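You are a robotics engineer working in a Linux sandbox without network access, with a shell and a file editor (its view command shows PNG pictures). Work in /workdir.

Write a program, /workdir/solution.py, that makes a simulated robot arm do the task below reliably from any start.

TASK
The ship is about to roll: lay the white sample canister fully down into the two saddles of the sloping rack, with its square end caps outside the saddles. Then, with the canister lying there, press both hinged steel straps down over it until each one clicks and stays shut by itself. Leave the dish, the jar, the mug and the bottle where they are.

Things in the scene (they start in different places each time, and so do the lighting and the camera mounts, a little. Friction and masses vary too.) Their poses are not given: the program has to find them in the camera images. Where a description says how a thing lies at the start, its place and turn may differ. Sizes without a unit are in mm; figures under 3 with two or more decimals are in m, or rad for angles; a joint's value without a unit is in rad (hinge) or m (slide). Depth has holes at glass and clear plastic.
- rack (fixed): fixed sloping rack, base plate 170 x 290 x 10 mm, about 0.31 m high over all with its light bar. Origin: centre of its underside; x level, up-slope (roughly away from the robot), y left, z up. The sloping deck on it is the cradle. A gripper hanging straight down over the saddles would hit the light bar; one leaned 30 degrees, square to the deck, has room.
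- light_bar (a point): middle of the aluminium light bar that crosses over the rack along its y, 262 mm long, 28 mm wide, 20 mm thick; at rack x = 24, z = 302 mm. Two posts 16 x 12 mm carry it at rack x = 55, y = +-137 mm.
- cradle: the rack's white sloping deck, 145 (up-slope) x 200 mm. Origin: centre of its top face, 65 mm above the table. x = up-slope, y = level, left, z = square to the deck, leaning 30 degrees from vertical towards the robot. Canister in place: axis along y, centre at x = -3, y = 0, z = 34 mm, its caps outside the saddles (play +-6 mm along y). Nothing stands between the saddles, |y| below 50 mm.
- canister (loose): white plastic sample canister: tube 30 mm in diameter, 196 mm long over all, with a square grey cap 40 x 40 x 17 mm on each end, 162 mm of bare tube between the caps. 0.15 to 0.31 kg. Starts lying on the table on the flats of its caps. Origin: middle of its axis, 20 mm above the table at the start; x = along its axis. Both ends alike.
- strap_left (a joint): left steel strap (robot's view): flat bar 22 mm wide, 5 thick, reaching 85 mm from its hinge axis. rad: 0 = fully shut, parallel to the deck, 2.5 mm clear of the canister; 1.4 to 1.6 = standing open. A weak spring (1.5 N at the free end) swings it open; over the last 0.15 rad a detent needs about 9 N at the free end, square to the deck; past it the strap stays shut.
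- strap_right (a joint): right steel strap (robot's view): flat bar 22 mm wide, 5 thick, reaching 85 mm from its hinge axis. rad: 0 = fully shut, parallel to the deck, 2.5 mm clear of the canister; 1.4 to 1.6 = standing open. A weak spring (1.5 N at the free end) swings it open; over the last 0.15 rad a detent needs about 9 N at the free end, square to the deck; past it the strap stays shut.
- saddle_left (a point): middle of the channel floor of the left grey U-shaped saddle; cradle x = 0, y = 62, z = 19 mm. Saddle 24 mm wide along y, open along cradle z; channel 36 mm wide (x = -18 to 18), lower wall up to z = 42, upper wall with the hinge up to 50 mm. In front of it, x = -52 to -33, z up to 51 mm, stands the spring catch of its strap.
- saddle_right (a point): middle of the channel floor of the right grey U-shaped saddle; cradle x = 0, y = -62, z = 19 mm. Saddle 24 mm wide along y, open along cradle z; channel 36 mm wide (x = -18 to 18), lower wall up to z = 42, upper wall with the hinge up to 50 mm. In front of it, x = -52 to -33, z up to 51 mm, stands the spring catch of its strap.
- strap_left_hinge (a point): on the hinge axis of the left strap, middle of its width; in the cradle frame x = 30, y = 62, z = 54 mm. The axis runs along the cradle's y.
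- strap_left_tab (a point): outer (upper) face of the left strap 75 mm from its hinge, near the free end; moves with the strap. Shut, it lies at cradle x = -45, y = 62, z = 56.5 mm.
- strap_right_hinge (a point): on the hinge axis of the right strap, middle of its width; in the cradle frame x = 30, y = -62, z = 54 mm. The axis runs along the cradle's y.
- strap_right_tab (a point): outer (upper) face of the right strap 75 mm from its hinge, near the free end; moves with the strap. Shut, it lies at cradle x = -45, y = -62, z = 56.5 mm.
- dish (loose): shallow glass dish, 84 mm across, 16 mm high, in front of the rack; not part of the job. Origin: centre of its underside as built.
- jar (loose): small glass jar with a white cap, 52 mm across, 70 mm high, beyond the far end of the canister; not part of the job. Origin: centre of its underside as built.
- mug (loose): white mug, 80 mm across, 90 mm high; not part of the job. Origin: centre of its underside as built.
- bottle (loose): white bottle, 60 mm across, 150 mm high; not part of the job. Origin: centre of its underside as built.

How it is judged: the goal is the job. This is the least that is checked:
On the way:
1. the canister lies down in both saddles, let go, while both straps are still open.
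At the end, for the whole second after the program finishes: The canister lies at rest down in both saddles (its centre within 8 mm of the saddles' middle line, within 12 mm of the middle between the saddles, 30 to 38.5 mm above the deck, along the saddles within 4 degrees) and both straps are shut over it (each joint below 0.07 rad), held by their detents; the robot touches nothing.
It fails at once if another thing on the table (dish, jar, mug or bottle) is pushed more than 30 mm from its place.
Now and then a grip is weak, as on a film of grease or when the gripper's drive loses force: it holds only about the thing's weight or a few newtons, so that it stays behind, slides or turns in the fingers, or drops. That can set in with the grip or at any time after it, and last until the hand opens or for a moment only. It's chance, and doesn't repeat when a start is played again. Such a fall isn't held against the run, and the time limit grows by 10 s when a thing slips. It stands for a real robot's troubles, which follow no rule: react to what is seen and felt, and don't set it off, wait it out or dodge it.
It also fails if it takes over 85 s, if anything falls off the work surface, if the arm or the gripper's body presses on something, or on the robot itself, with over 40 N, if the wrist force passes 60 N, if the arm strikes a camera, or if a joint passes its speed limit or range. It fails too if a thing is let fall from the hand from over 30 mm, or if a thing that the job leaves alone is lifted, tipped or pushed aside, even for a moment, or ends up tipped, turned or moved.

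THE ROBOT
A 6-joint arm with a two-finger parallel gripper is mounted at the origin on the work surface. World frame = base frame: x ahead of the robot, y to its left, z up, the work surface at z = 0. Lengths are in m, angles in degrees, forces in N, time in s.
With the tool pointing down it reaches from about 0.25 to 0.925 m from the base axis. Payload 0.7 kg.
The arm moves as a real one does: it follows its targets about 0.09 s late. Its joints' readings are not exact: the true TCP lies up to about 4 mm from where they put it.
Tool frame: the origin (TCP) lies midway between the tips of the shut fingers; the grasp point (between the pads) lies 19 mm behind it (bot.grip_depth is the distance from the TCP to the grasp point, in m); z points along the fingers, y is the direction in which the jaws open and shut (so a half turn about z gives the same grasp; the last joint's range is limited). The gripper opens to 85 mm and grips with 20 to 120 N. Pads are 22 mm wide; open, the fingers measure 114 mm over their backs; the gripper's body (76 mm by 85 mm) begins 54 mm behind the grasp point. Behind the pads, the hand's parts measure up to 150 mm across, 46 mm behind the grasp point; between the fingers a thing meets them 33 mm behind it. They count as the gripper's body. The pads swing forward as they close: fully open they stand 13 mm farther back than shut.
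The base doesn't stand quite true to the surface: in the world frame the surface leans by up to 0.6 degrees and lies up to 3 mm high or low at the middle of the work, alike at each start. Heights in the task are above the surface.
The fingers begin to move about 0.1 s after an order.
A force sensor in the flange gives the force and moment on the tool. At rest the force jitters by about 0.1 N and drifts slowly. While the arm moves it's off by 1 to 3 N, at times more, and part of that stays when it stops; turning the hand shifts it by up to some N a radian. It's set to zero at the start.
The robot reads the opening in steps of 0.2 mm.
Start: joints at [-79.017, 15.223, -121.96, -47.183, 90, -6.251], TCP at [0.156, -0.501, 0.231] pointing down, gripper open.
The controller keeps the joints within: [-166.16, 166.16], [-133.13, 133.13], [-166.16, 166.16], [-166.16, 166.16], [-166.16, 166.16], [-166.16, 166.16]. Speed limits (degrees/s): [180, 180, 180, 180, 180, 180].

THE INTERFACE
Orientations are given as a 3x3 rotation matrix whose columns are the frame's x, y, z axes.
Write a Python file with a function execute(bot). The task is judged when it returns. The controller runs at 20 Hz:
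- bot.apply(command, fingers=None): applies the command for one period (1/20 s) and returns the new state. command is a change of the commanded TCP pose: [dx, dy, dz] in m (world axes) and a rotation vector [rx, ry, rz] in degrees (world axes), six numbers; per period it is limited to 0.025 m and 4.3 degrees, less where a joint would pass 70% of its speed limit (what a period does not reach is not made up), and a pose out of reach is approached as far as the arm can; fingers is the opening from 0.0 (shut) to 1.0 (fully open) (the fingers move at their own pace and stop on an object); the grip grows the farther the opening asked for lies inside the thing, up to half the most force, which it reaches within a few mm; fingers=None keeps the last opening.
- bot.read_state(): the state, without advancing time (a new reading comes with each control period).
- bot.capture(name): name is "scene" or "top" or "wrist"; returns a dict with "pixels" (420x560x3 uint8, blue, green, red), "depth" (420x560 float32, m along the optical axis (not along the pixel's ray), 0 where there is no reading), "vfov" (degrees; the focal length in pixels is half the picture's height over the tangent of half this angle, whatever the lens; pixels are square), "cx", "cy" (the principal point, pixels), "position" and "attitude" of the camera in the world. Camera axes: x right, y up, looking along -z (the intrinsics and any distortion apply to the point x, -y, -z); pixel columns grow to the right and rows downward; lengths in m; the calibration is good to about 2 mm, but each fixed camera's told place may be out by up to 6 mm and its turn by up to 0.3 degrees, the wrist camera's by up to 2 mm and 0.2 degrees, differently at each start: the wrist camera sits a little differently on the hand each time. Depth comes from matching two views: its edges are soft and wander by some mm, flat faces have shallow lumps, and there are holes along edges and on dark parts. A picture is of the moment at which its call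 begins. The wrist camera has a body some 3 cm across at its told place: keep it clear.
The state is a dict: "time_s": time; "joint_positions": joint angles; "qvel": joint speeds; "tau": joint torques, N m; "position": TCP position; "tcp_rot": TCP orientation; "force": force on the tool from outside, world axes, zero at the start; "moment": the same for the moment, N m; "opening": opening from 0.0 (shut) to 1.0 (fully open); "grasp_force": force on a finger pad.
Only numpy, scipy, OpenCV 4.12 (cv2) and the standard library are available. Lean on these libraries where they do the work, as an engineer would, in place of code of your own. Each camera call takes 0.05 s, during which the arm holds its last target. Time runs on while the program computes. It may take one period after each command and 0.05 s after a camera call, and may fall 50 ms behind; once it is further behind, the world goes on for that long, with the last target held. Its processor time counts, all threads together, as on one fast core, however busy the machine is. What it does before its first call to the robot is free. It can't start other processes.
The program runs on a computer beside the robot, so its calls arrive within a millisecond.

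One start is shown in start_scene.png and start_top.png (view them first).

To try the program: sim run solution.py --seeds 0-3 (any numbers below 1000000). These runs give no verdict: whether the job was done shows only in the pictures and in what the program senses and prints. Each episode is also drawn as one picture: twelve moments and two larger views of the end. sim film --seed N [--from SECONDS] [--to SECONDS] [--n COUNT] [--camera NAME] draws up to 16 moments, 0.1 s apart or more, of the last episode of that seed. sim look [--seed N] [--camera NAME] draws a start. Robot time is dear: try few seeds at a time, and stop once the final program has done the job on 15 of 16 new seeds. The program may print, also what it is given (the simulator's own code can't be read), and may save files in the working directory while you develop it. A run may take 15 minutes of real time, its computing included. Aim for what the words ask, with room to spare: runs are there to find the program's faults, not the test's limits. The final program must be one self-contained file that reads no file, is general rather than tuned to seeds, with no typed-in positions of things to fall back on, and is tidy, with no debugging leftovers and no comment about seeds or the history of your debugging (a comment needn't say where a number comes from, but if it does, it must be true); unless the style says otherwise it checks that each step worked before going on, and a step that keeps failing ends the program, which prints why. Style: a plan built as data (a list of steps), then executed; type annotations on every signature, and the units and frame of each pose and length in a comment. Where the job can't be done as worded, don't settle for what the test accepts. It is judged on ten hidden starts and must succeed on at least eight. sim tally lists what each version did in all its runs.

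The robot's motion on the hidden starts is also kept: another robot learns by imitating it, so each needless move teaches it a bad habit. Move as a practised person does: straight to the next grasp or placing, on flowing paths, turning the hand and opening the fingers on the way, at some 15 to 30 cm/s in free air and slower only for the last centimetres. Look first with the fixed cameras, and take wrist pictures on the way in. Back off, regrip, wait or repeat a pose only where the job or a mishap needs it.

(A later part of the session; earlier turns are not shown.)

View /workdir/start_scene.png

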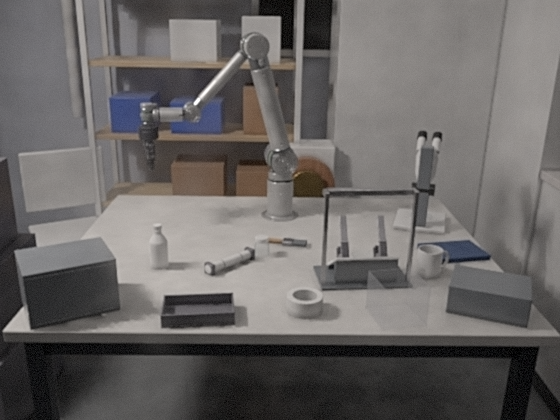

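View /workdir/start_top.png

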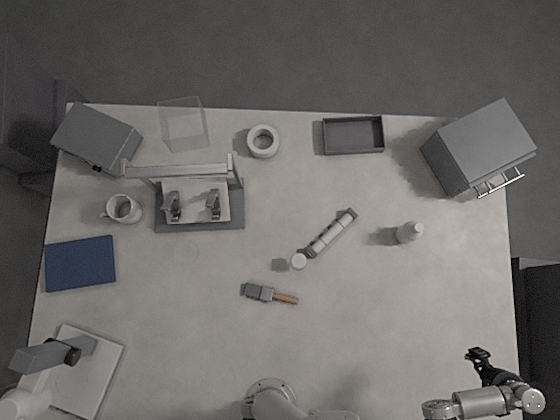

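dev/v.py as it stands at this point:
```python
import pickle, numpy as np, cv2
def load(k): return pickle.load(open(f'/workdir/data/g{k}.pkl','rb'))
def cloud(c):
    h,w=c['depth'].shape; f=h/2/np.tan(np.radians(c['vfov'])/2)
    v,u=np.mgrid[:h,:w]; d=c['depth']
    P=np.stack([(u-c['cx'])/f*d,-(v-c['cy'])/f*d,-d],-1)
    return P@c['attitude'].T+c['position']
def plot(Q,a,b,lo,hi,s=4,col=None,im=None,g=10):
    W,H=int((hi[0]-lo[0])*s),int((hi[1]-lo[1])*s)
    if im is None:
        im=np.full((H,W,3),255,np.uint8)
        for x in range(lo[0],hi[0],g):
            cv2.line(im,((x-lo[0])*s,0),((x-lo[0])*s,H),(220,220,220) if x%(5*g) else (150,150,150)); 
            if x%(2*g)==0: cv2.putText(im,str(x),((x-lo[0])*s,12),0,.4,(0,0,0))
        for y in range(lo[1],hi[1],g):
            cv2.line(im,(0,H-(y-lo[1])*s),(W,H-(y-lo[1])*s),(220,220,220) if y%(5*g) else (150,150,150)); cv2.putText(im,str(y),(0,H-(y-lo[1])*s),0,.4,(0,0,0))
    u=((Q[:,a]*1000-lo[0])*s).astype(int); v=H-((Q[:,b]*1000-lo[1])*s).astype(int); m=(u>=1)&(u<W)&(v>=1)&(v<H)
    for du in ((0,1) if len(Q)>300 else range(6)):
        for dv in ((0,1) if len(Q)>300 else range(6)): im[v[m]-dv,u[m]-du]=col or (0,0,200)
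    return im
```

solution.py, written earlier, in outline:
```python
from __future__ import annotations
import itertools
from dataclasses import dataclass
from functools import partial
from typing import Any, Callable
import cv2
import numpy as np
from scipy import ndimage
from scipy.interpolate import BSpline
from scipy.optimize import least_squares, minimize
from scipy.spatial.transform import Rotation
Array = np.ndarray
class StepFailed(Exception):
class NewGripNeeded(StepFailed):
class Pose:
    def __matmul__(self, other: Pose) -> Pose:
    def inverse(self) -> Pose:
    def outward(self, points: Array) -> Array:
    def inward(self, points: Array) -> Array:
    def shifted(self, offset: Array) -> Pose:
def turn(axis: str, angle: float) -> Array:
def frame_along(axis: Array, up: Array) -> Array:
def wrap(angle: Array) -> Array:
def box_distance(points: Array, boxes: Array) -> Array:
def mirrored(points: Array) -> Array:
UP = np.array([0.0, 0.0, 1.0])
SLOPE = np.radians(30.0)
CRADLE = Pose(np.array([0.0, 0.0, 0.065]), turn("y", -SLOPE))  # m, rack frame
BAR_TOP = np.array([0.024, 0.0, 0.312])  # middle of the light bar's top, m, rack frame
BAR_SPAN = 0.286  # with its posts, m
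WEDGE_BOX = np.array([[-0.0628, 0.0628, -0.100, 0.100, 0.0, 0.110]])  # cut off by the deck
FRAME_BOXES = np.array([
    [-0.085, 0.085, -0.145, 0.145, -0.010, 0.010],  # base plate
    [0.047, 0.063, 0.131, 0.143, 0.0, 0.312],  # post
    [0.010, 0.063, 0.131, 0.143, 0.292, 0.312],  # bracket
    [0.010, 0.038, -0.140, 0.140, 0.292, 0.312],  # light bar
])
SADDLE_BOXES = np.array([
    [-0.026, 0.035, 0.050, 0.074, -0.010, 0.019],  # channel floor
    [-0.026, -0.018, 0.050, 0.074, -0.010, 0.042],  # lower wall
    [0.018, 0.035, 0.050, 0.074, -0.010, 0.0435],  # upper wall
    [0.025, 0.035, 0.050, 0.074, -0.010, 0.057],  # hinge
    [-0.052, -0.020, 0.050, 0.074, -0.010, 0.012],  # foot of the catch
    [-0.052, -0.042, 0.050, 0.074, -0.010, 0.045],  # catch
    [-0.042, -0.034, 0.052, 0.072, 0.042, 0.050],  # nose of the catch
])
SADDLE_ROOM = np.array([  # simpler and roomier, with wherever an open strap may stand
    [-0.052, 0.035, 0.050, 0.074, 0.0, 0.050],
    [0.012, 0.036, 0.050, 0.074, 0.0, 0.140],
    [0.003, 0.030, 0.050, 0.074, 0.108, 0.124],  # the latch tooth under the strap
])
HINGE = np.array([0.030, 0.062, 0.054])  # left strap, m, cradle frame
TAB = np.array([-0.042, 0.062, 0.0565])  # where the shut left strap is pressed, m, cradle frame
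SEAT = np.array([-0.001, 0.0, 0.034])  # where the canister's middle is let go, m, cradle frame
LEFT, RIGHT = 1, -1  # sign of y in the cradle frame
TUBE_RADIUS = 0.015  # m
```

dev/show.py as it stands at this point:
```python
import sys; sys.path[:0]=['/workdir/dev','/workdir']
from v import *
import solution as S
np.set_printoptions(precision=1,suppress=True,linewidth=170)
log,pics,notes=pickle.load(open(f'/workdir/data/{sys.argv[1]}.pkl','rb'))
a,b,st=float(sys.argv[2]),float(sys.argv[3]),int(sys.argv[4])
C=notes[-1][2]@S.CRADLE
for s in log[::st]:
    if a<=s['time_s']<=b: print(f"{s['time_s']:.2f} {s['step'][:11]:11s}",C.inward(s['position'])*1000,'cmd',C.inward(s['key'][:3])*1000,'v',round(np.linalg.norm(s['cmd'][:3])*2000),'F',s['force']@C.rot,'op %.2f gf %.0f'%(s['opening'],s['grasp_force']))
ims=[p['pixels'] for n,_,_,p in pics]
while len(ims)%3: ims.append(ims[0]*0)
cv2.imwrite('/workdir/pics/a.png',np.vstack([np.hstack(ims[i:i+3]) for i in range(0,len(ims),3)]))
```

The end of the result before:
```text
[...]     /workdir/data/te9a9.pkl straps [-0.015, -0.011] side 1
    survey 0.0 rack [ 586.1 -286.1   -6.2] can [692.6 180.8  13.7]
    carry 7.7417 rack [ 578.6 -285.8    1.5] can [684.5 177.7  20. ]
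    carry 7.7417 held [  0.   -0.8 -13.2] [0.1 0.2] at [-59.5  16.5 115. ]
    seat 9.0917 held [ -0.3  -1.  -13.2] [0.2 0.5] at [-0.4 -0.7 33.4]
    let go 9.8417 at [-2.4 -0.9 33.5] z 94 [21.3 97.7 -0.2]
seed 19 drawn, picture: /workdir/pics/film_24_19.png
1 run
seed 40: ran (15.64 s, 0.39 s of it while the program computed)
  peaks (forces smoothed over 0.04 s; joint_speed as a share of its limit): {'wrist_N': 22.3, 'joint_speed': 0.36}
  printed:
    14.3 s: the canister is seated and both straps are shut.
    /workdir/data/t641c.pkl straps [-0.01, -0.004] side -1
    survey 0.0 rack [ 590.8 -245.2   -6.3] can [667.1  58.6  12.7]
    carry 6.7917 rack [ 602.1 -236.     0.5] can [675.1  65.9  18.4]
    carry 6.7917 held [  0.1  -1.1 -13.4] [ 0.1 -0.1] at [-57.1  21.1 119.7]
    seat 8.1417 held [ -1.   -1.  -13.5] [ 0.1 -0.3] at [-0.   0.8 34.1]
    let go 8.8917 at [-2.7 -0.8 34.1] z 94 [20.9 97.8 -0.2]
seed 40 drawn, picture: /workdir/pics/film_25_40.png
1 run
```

```bash
cd /workdir; python3 - <<'E'
import sys,glob; sys.path[:0]=['/workdir/dev','/workdir']
from v import *
import solution as S
np.set_printoptions(precision=1,suppress=True,linewidth=170)
for f in sorted(glob.glob('data/t*.pkl')):
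    log,pics,notes=pickle.load(open(f,'rb')); C=notes[-1][2]@S.CRADLE
    L=[p for p in pics if p[1]=='let go']
    if not L: continue
    P=S.point_cloud(L[0][3],3,.008); side=int(np.sign(C.inward(L[0][3]['position'])[1]))
    try: a=S.strap_angle(P,C,side)
    except Exception: a=-1
    cam=np.array([C.inward(s['position']+s['tcp_rot']@[.0815,.006,-.1426]) for s in log if s['step'] in('seat','let go')])
    tip=np.array([.03-.085*np.cos(1.4),0,.054+.085*np.sin(1.4)]); d=np.sqrt((cam[:,0]-tip[0]+.0025)**2+(abs(cam[:,1])-.073)**2+(cam[:,2]-tip[2])**2).min()
    F={}
    for s in log: F[s['step'][:8]]=max(F.get(s['step'][:8],0),round(np.linalg.norm(s['force'])))
    hs=S.hand_spheres(0,None); K=np.array([S.key_of(S.Pose(s['position'],s['tcp_rot'])) for s in log if s['step'].startswith('press')]); c,r=S.Posture(K).spheres(hs)
    bar=(S.box_distance(S.mirrored(notes[-1][2].inward(c.reshape(-1,3))),S.FRAME_BOXES[1:]).reshape(len(K),-1)-r).min()
    print(f[5:10],side,'open %.2f'%a,'cam %.0f'%(d*1000),'bar %.0f'%(bar*1000),F)
E
python3 dev/show.py t641c 7.8 8.3 1
```

View /workdir/pics/film_24_19.png

```text
t07fa -1 open 1.34 cam 36 bar 13 {'reach': 7, 'grip': 12, 'carry': 9, 'stand ba': 2, 'seat': 16, 'let go': 15, 'press le': 13, 'check le': 3, 'press ri': 13, 'check ri': 4, 'finish': 4}
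t1be7 -1 open 1.40 cam 36 bar 13 {'reach': 4, 'grip': 4, 'carry': 4, 'stand ba': 2, 'seat': 12, 'let go': 11, 'press le': 12, 'check le': 21, 'press ri': 26, 'check ri': 27, 'finish': 1}
t1da3 -1 open 1.47 cam 37 bar 13 {'reach': 7, 'grip': 8, 'carry': 7, 'seat': 12, 'let go': 9, 'press le': 15, 'check le': 22, 'press ri': 22, 'check ri': 24, 'finish': 4}
t3544 -1 open 1.38 cam 36 bar 13 {'reach': 4, 'grip': 6, 'carry': 6, 'seat': 15, 'let go': 13, 'press le': 15, 'check le': 23, 'press ri': 21, 'check ri': 23, 'finish': 3}
t41d5 -1 open 1.29 cam 37 bar 12 {'reach': 4, 'grip': 4, 'carry': 6, 'seat': 13, 'stand ba': 4, 'let go': 11, 'press le': 10, 'check le': 9, 'press ri': 12, 'check ri': 7, 'finish': 3}
t4881 -1 open 1.24 cam 40 bar 13 {'reach': 5, 'grip': 7, 'carry': 6, 'stand ba': 2, 'seat': 12, 'let go': 10, 'press le': 12, 'check le': 4, 'press ri': 10, 'check ri': 3, 'finish': 2}
t5edb -1 open 1.32 cam 36 bar 13 {'recover': 15, 'reach': 4, 'grip': 5, 'carry': 8, 'seat': 13, 'let go': 11, 'press le': 11, 'check le': 5, 'press ri': 12, 'check ri': 10, 'finish': 1}
t641c -1 open 1.28 cam 38 bar 14 {'reach': 3, 'grip': 2, 'carry': 6, 'seat': 14, 'let go': 11, 'press le': 16, 'check le': 16, 'press ri': 23, 'check ri': 23, 'finish': 2}
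t731d -1 open 1.43 cam 38 bar 11 {'reach': 7, 'grip': 7, 'carry': 7, 'seat': 16, 'let go': 13, 'press le': 11, 'check le': 14, 'press ri': 18, 'check ri': 22, 'finish': 3}
tb6e2 -1 open 1.40 cam 39 bar 13 {'reach': 4, 'grip': 9, 'carry': 6, 'seat': 28, 'let go': 19, 'press le': 11, 'check le': 20, 'press ri': 23, 'check ri': 23, 'finish': 2}
te28e -1 open 1.35 cam 35 bar 14 {'reach': 6, 'grip': 7, 'carry': 6, 'set down': 17, 'stand ba': 3, 'seat': 3, 'let go': 12, 'press le': 11, 'check le': 12, 'press ri': 14, 'check ri': 12, 'finish': 4}
te9a9 1 open 1.46 cam 30 bar 14 {'reach': 4, 'grip': 5, 'carry': 7, 'seat': 13, 'let go': 8, 'press le': 10, 'check le': 5, 'press ri': 11, 'check ri': 6, 'finish': 2}
tfc07 -1 open 1.44 cam 37 bar 12 {'reach': 7, 'grip': 6, 'carry': 6, 'seat': 25, 'let go': 14, 'press le': 10, 'check le': 19, 'press ri': 16, 'check ri': 19, 'finish': 4}
7.84 seat        [-1.1 -0.  28.6] cmd [-1.4  0.  25.9] v 4 F [-2.3  0.8 -0.9] op 0.33 gf 59
7.89 seat        [-1.3 -0.  25.5] cmd [-1.4  0.  24. ] v 2 F [-2.2  0.1 -0.7] op 0.33 gf 59
7.94 seat        [-1.5 -0.  23.5] cmd [-1.4  0.  22.7] v 2 F [-1.7 -0.3 -1.3] op 0.33 gf 59
7.99 seat        [-1.4 -0.1 22.2] cmd [-1.4  0.  21.5] v 2 F [-1.1 -0.1 -1. ] op 0.33 gf 59
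8.04 seat        [-1.2 -0.1 21.2] cmd [-1.4  0.  20.2] v 2 F [-2.1 -0.2 -0.9] op 0.33 gf 59
8.09 seat        [-0.8 -0.2 20.6] cmd [-1.4  0.  19. ] v 1 F [-3.5  0.2 11.1] op 0.33 gf 61
8.14 seat        [-0.3 -0.3 20.5] cmd [-1.4  0.  18.6] v 4 F [-5.4  0.1 12.7] op 0.33 gf 61
8.24 let go      [-0.2 -0.3 20.6] cmd [-0.8 -0.2 20.6] v 0 F [-4.2  0.2 10.5] op 0.33 gf 61
8.29 let go      [-0.2 -0.3 20.6] cmd [-0.8 -0.2 20.6] v 0 F [-4.6  0.1 10.5] op 0.33 gf 61
```

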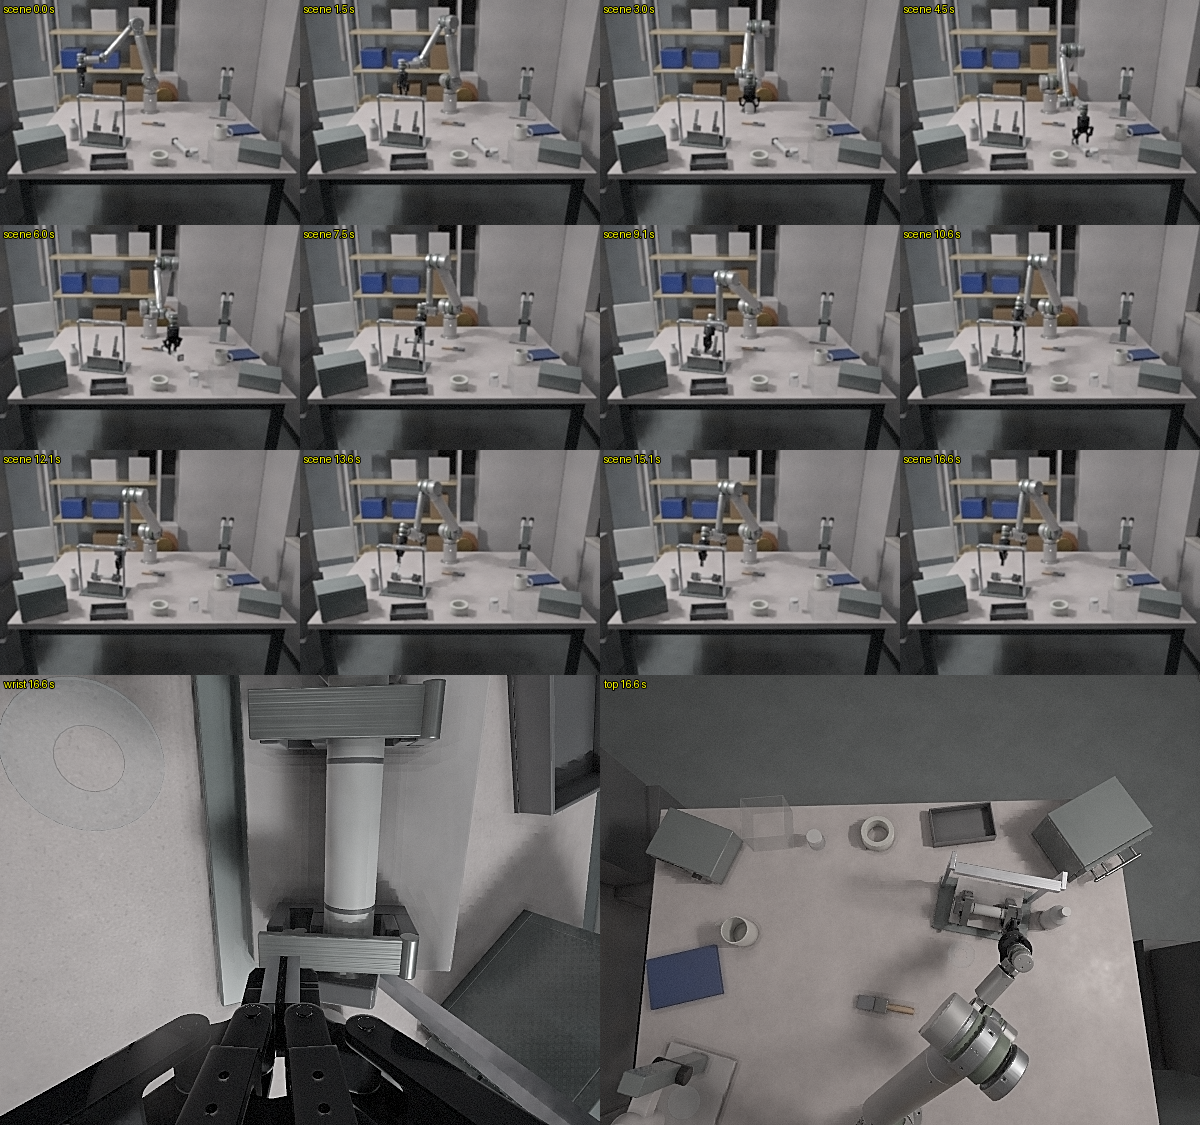

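```bash
cd /workdir; sim run solution.py --seeds 1000-1007
```

```text
seed 1000: ran (15.75 s, 0.45 s of it while the program computed)
  peaks (forces smoothed over 0.04 s; joint_speed as a share of its limit): {'wrist_N': 10.67, 'joint_speed': 0.39}
  printed:
    14.4 s: the canister is seated and both straps are shut.
seed 1001: ran (18.92 s, 0.77 s of it while the program computed)
  peaks (forces smoothed over 0.04 s; joint_speed as a share of its limit): {'wrist_N': 13.4, 'joint_speed': 0.35}
  printed:
    4.0 s: 'carry' failed: the canister slipped out of the fingers
    17.6 s: the canister is seated and both straps are shut.
seed 1002: ran (15.91 s, 0.41 s of it while the program computed)
  peaks (forces smoothed over 0.04 s; joint_speed as a share of its limit): {'wrist_N': 10.97, 'joint_speed': 0.45}
  printed:
    14.6 s: the canister is seated and both straps are shut.
seed 1003: ran (15.59 s, 0.39 s of it while the program computed)
  peaks (forces smoothed over 0.04 s; joint_speed as a share of its limit): {'wrist_N': 9.1, 'joint_speed': 0.35}
  printed:
    14.3 s: the canister is seated and both straps are shut.
seed 1004: ran (14.37 s, 0.38 s of it while the program computed)
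  peaks (forces smoothed over 0.04 s; joint_speed as a share of its limit): {'wrist_N': 9.17, 'joint_speed': 0.36}
  printed:
    13.1 s: the canister is seated and both straps are shut.
seed 1005: ran (14.99 s, 0.39 s of it while the program computed)
  peaks (forces smoothed over 0.04 s; joint_speed as a share of its limit): {'wrist_N': 12.23, 'joint_speed': 0.36}
  printed:
    13.7 s: the canister is seated and both straps are shut.
seed 1006: ran (15.37 s, 0.38 s of it while the program computed)
  peaks (forces smoothed over 0.04 s; joint_speed as a share of its limit): {'wrist_N': 19.88, 'joint_speed': 0.25}
  printed:
    14.1 s: the canister is seated and both straps are shut.
seed 1007: ran (15.52 s, 0.37 s of it while the program computed)
  peaks (forces smoothed over 0.04 s; joint_speed as a share of its limit): {'wrist_N': 12.0, 'joint_speed': 0.42}
  printed:
    14.2 s: the canister is seated and both straps are shut.
seed 1000 drawn, picture: /workdir/pics/film_33_1000.png
seed 1001 drawn, picture: /workdir/pics/film_33_1001.png
seed 1002 drawn, picture: /workdir/pics/film_33_1002.png
seed 1003 drawn, picture: /workdir/pics/film_33_1003.png
seed 1004 drawn, picture: /workdir/pics/film_33_1004.png
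seed 1005 drawn, picture: /workdir/pics/film_33_1005.png
seed 1006 drawn, picture: /workdir/pics/film_33_1006.png
seed 1007 drawn, picture: /workdir/pics/film_33_1007.png
8 run
```

View /workdir/pics/film_33_1001.png

```bash
cd /workdir; sim run solution.py --seeds 1008-1015
```

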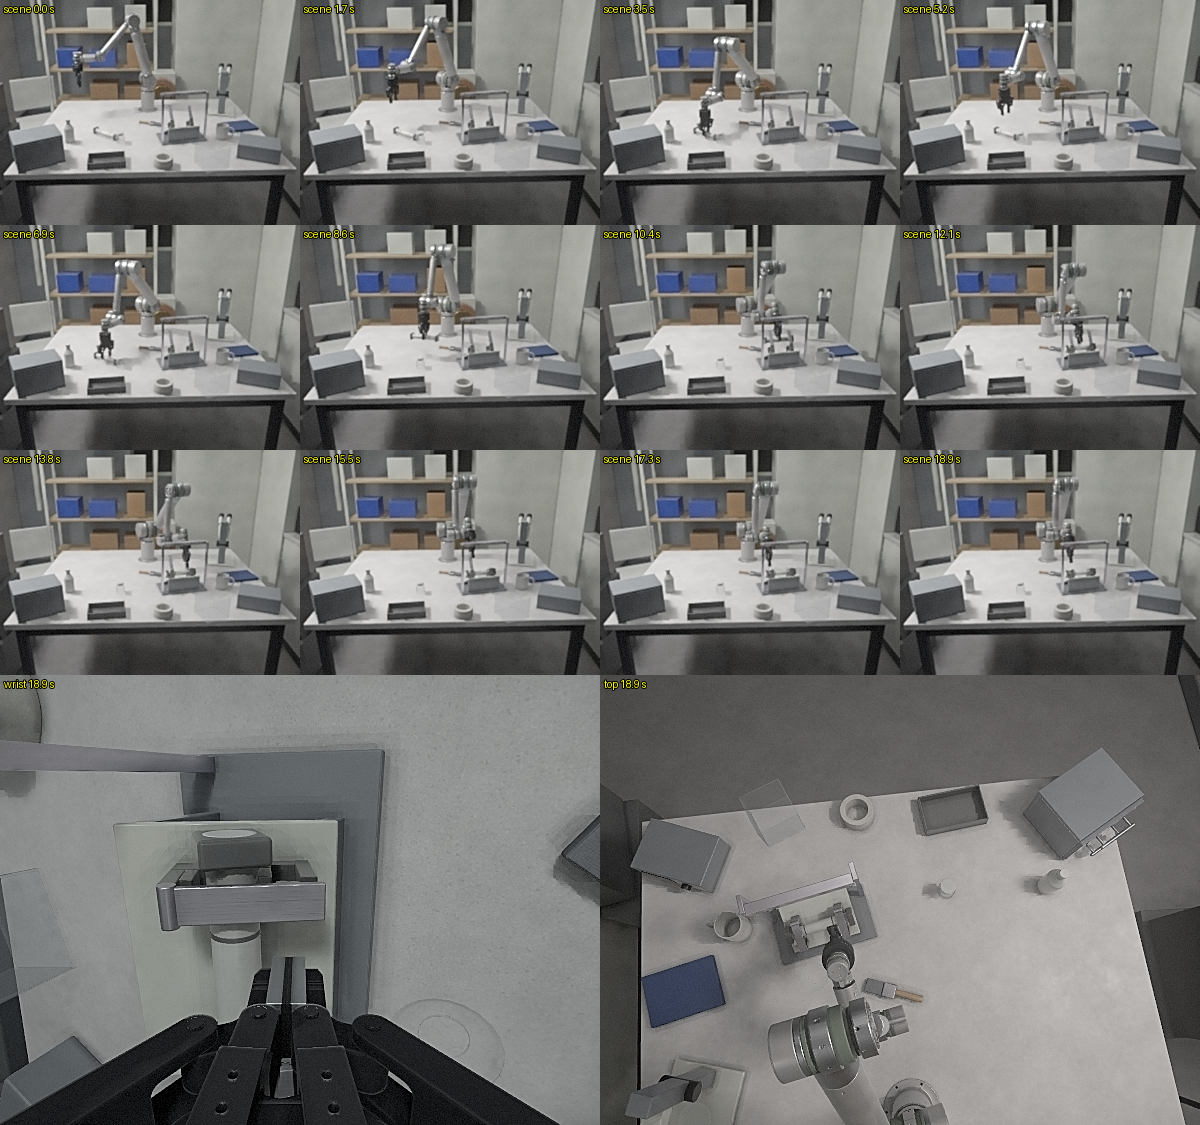

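```text
seed 1008: ran (16.09 s, 0.49 s of it while the program computed)
  peaks (forces smoothed over 0.04 s; joint_speed as a share of its limit): {'wrist_N': 11.44, 'joint_speed': 0.29}
  printed:
    14.8 s: the canister is seated and both straps are shut.
seed 1009: ran (15.74 s, 0.49 s of it while the program computed)
  peaks (forces smoothed over 0.04 s; joint_speed as a share of its limit): {'wrist_N': 17.24, 'joint_speed': 0.36}
  printed:
    14.4 s: the canister is seated and both straps are shut.
seed 1010: ran (16.59 s, 0.44 s of it while the program computed)
  peaks (forces smoothed over 0.04 s; joint_speed as a share of its limit): {'wrist_N': 21.86, 'joint_speed': 0.29}
  printed:
    15.3 s: the canister is seated and both straps are shut.
seed 1011: ran (15.84 s, 0.44 s of it while the program computed)
  peaks (forces smoothed over 0.04 s; joint_speed as a share of its limit): {'wrist_N': 13.73, 'joint_speed': 0.35}
  printed:
    14.5 s: the canister is seated and both straps are shut.
seed 1012: ran (15.37 s, 0.33 s of it while the program computed)
  peaks (forces smoothed over 0.04 s; joint_speed as a share of its limit): {'wrist_N': 11.89, 'joint_speed': 0.37}
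  printed:
    14.1 s: the canister is seated and both straps are shut.
seed 1013: ran (15.32 s, 0.37 s of it while the program computed)
  peaks (forces smoothed over 0.04 s; joint_speed as a share of its limit): {'wrist_N': 11.71, 'joint_speed': 0.43}
  printed:
    14.0 s: the canister is seated and both straps are shut.
seed 1014: ran (17.04 s, 0.39 s of it while the program computed)
  peaks (forces smoothed over 0.04 s; joint_speed as a share of its limit): {'wrist_N': 14.83, 'joint_speed': 0.21}
  printed:
    15.7 s: the canister is seated and both straps are shut.
seed 1015: ran (15.81 s, 0.46 s of it while the program computed)
  peaks (forces smoothed over 0.04 s; joint_speed as a share of its limit): {'wrist_N': 11.19, 'joint_speed': 0.33}
  printed:
    14.5 s: the canister is seated and both straps are shut.
seed 1008 drawn, picture: /workdir/pics/film_41_1008.png
seed 1009 drawn, picture: /workdir/pics/film_41_1009.png
seed 1010 drawn, picture: /workdir/pics/film_41_1010.png
seed 1011 drawn, picture: /workdir/pics/film_41_1011.png
seed 1012 drawn, picture: /workdir/pics/film_41_1012.png
seed 1013 drawn, picture: /workdir/pics/film_41_1013.png
seed 1014 drawn, picture: /workdir/pics/film_41_1014.png
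seed 1015 drawn, picture: /workdir/pics/film_41_1015.png
8 run
```

```bash
cd /workdir; python3 - <<'E'
import cv2,glob,subprocess,numpy as np
W=[];T=[]
for s in range(1000,1016):
    f=cv2.imread(glob.glob(f'pics/film_*_{s}.png')[0]); w=f[675:,:600]; t=f[675:,600:]
    p=subprocess.run(['sim','look','--seed',str(s),'--camera','top'],capture_output=True,text=True).stdout.split()[-1]
    a=cv2.resize(cv2.imread(p),(600,450)); g=lambda x:cv2.GaussianBlur(cv2.cvtColor(x,6),(3,3),0).astype(float)
    A,B=g(a),g(t); B*=np.median(A/np.maximum(B,1))
    d=np.clip(np.dstack([A,A,B])*1.2+np.dstack([A-B,A-B,B-A])*2,0,255).astype(np.uint8)[130:350,70:550].copy()
    cv2.putText(d,str(s),(400,210),0,.7,(0,255,255),2); T.append(d); W.append(np.hstack([cv2.resize(w,(400,300))[:, 50:350], cv2.resize(t[150:330,120:480],(200,100)).repeat(1,0)[0:0].reshape(300,0,3)]))
cv2.imwrite('pics/a.png',np.vstack([np.hstack(T[i:i+4]) for i in range(0,16,4)]))
cv2.imwrite('pics/b.png',np.vstack([np.hstack(W[i:i+4]) for i in range(0,16,4)]))
E
sim tally | tail -20; python3 - <<'E'
import ast
t=ast.parse(open('/workdir/solution.py').read())
print([f.name for f in ast.walk(t) if isinstance(f,ast.FunctionDef) and (f.returns is None or any(a.annotation is None and a.arg!='self' for a in f.args.args))])
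E
grep -n -i "seed\|debug\|open(" solution.py
```

View /workdir/pics/a.png

View /workdir/pics/b.png

```text
versions 1-1: 8 runs
version 2, dev/explore.py: 1 runs, on seeds 0; peak wrist force 1 N, highest fall 0 mm, largest shift of a thing to be left alone 0 mm
version 3, dev/trace.py: 5 runs, on seeds 0-4; peak wrist force 23 N, highest fall 0 mm, largest shift of a thing to be left alone 0 mm
version 4, dev/fa.py: 1 runs, on seeds 5; peak wrist force 25 N, highest fall 0 mm, largest shift of a thing to be left alone 0 mm
version 5, dev/fb.py: 1 runs, on seeds 6; peak wrist force 67 N, highest fall 88 mm, largest shift of a thing to be left alone 94 mm
version 6, dev/fc.py: 1 runs, on seeds 7; peak wrist force 11 N, highest fall 12 mm, largest shift of a thing to be left alone 0 mm
version 7, dev/fd.py: 1 runs, on seeds 22; peak wrist force 24 N, highest fall 3 mm, largest shift of a thing to be left alone 0 mm
version 8, dev/fb.py: 2 runs, on seeds 6; peak wrist force 10 N, highest fall 98 mm, largest shift of a thing to be left alone 76 mm
version 9, dev/fa.py: 1 runs, on seeds 23; peak wrist force 12 N, highest fall 77 mm, largest shift of a thing to be left alone 28 mm
version 10, dev/fc.py: 1 runs, on seeds 21; peak wrist force 11 N, highest fall 42 mm, largest shift of a thing to be left alone 71 mm
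version 11, dev/fd.py: 1 runs, on seeds 27; peak wrist force 13 N, highest fall 2 mm, largest shift of a thing to be left alone 0 mm
version 12, dev/trace.py: 2 runs, on seeds 19,40; peak wrist force 22 N, highest fall 0 mm, largest shift of a thing to be left alone 0 mm
version 13, solution.py as it stands: 16 runs, on seeds 1000-1015; peak wrist force 22 N, highest fall 0 mm, largest shift of a thing to be left alone 0 mm
[]
```

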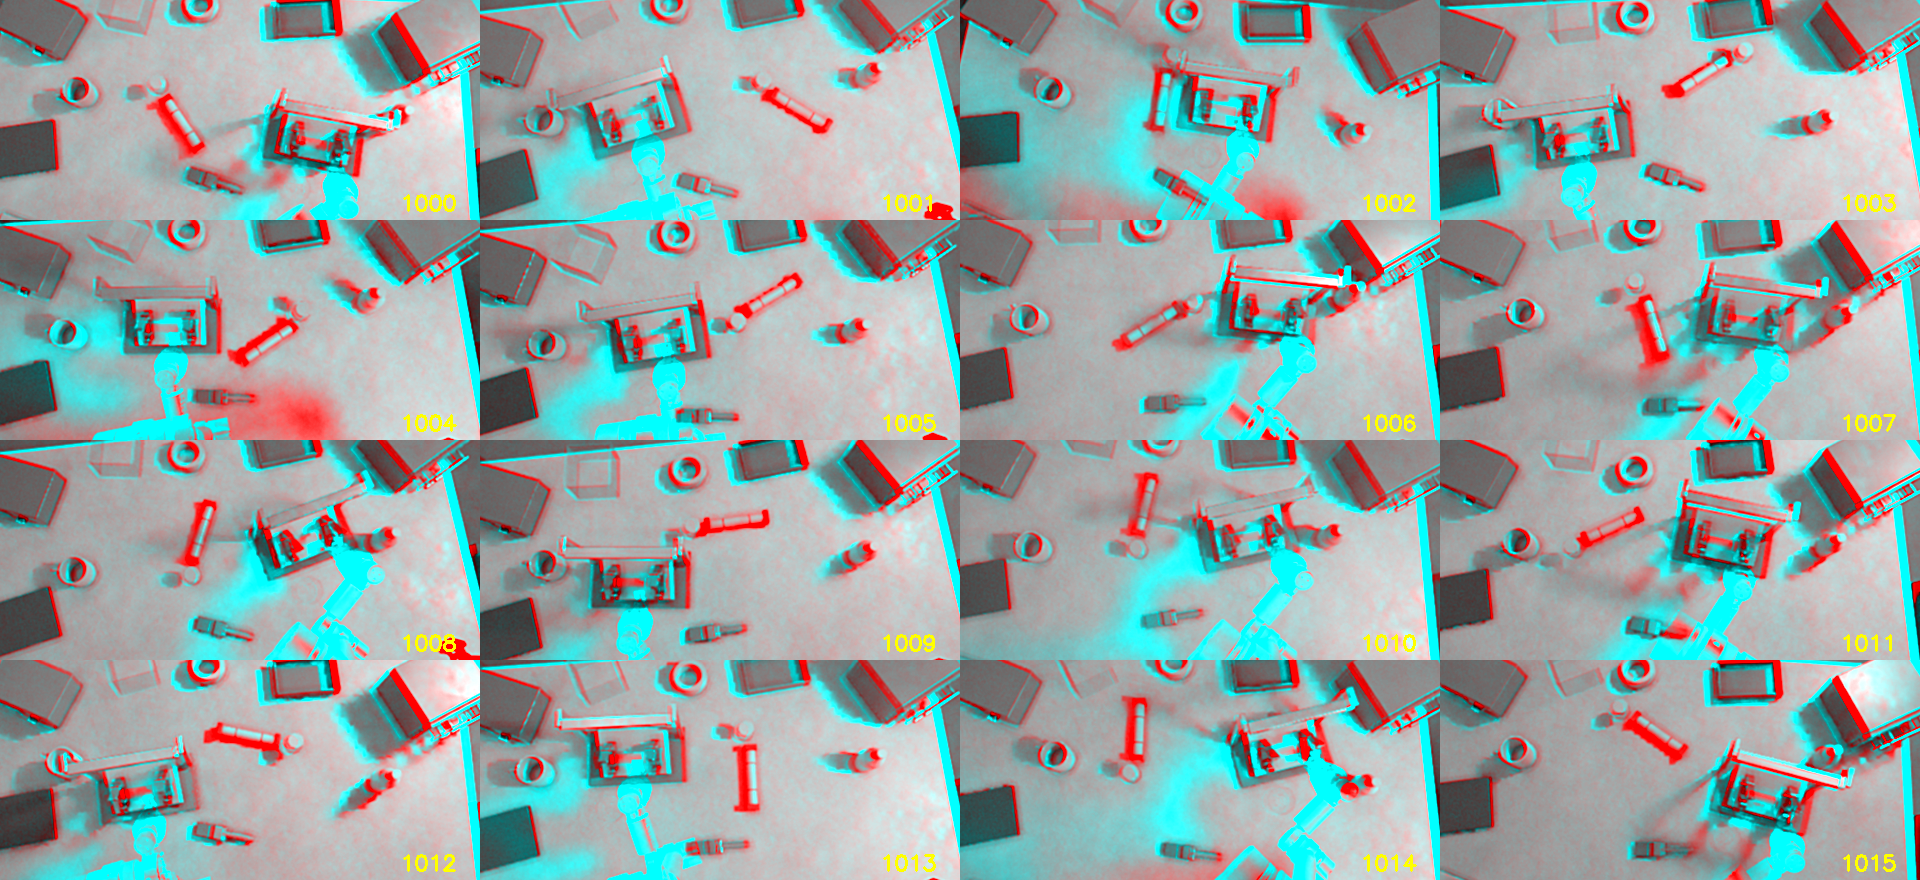

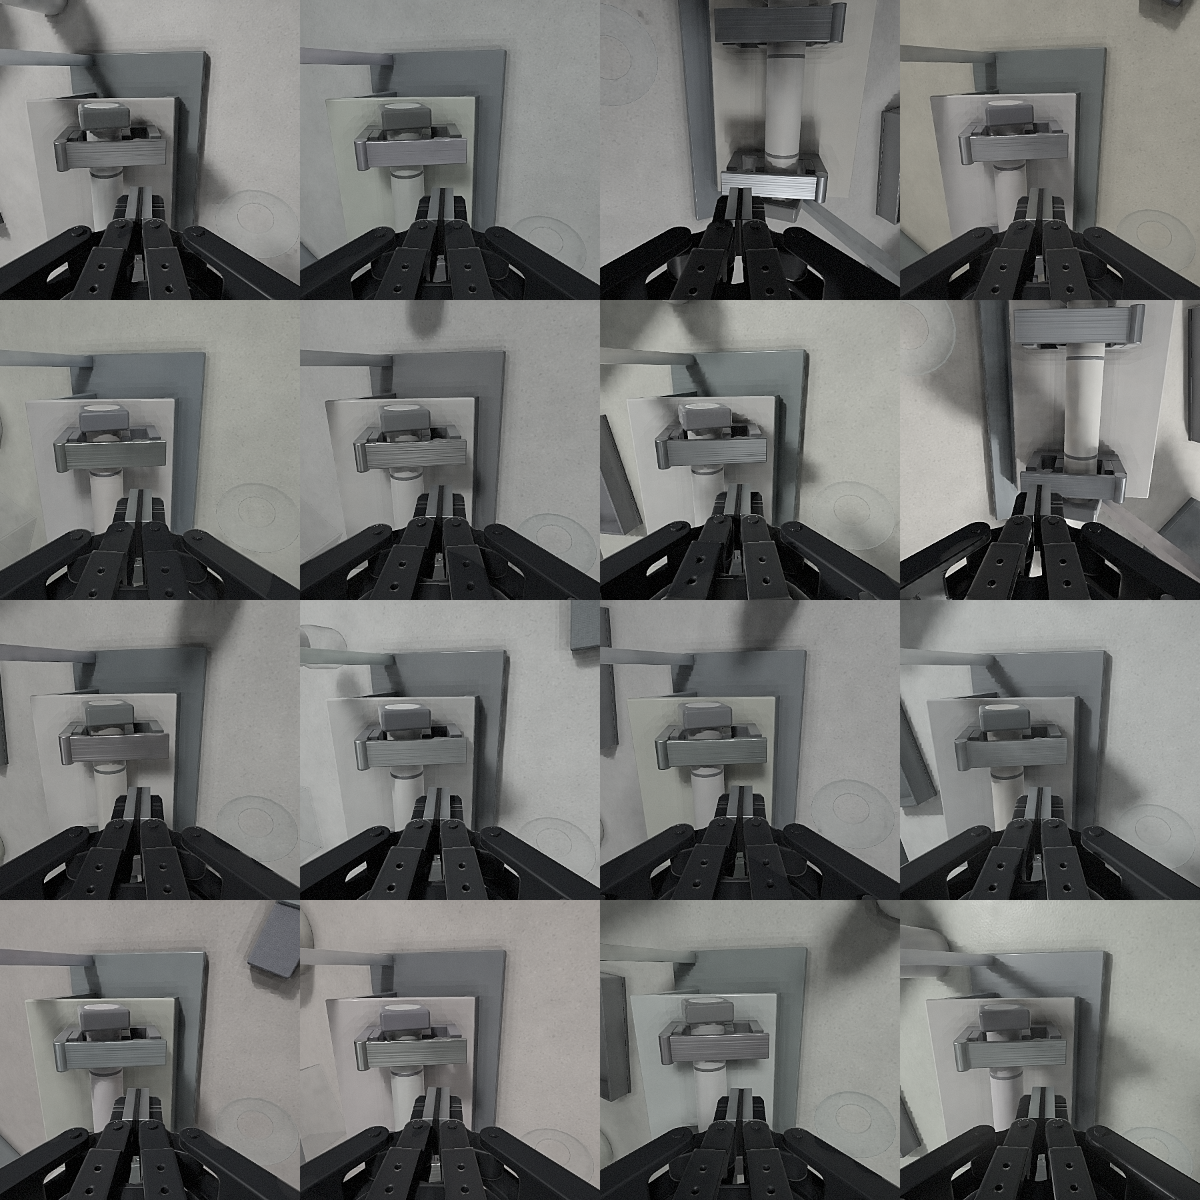

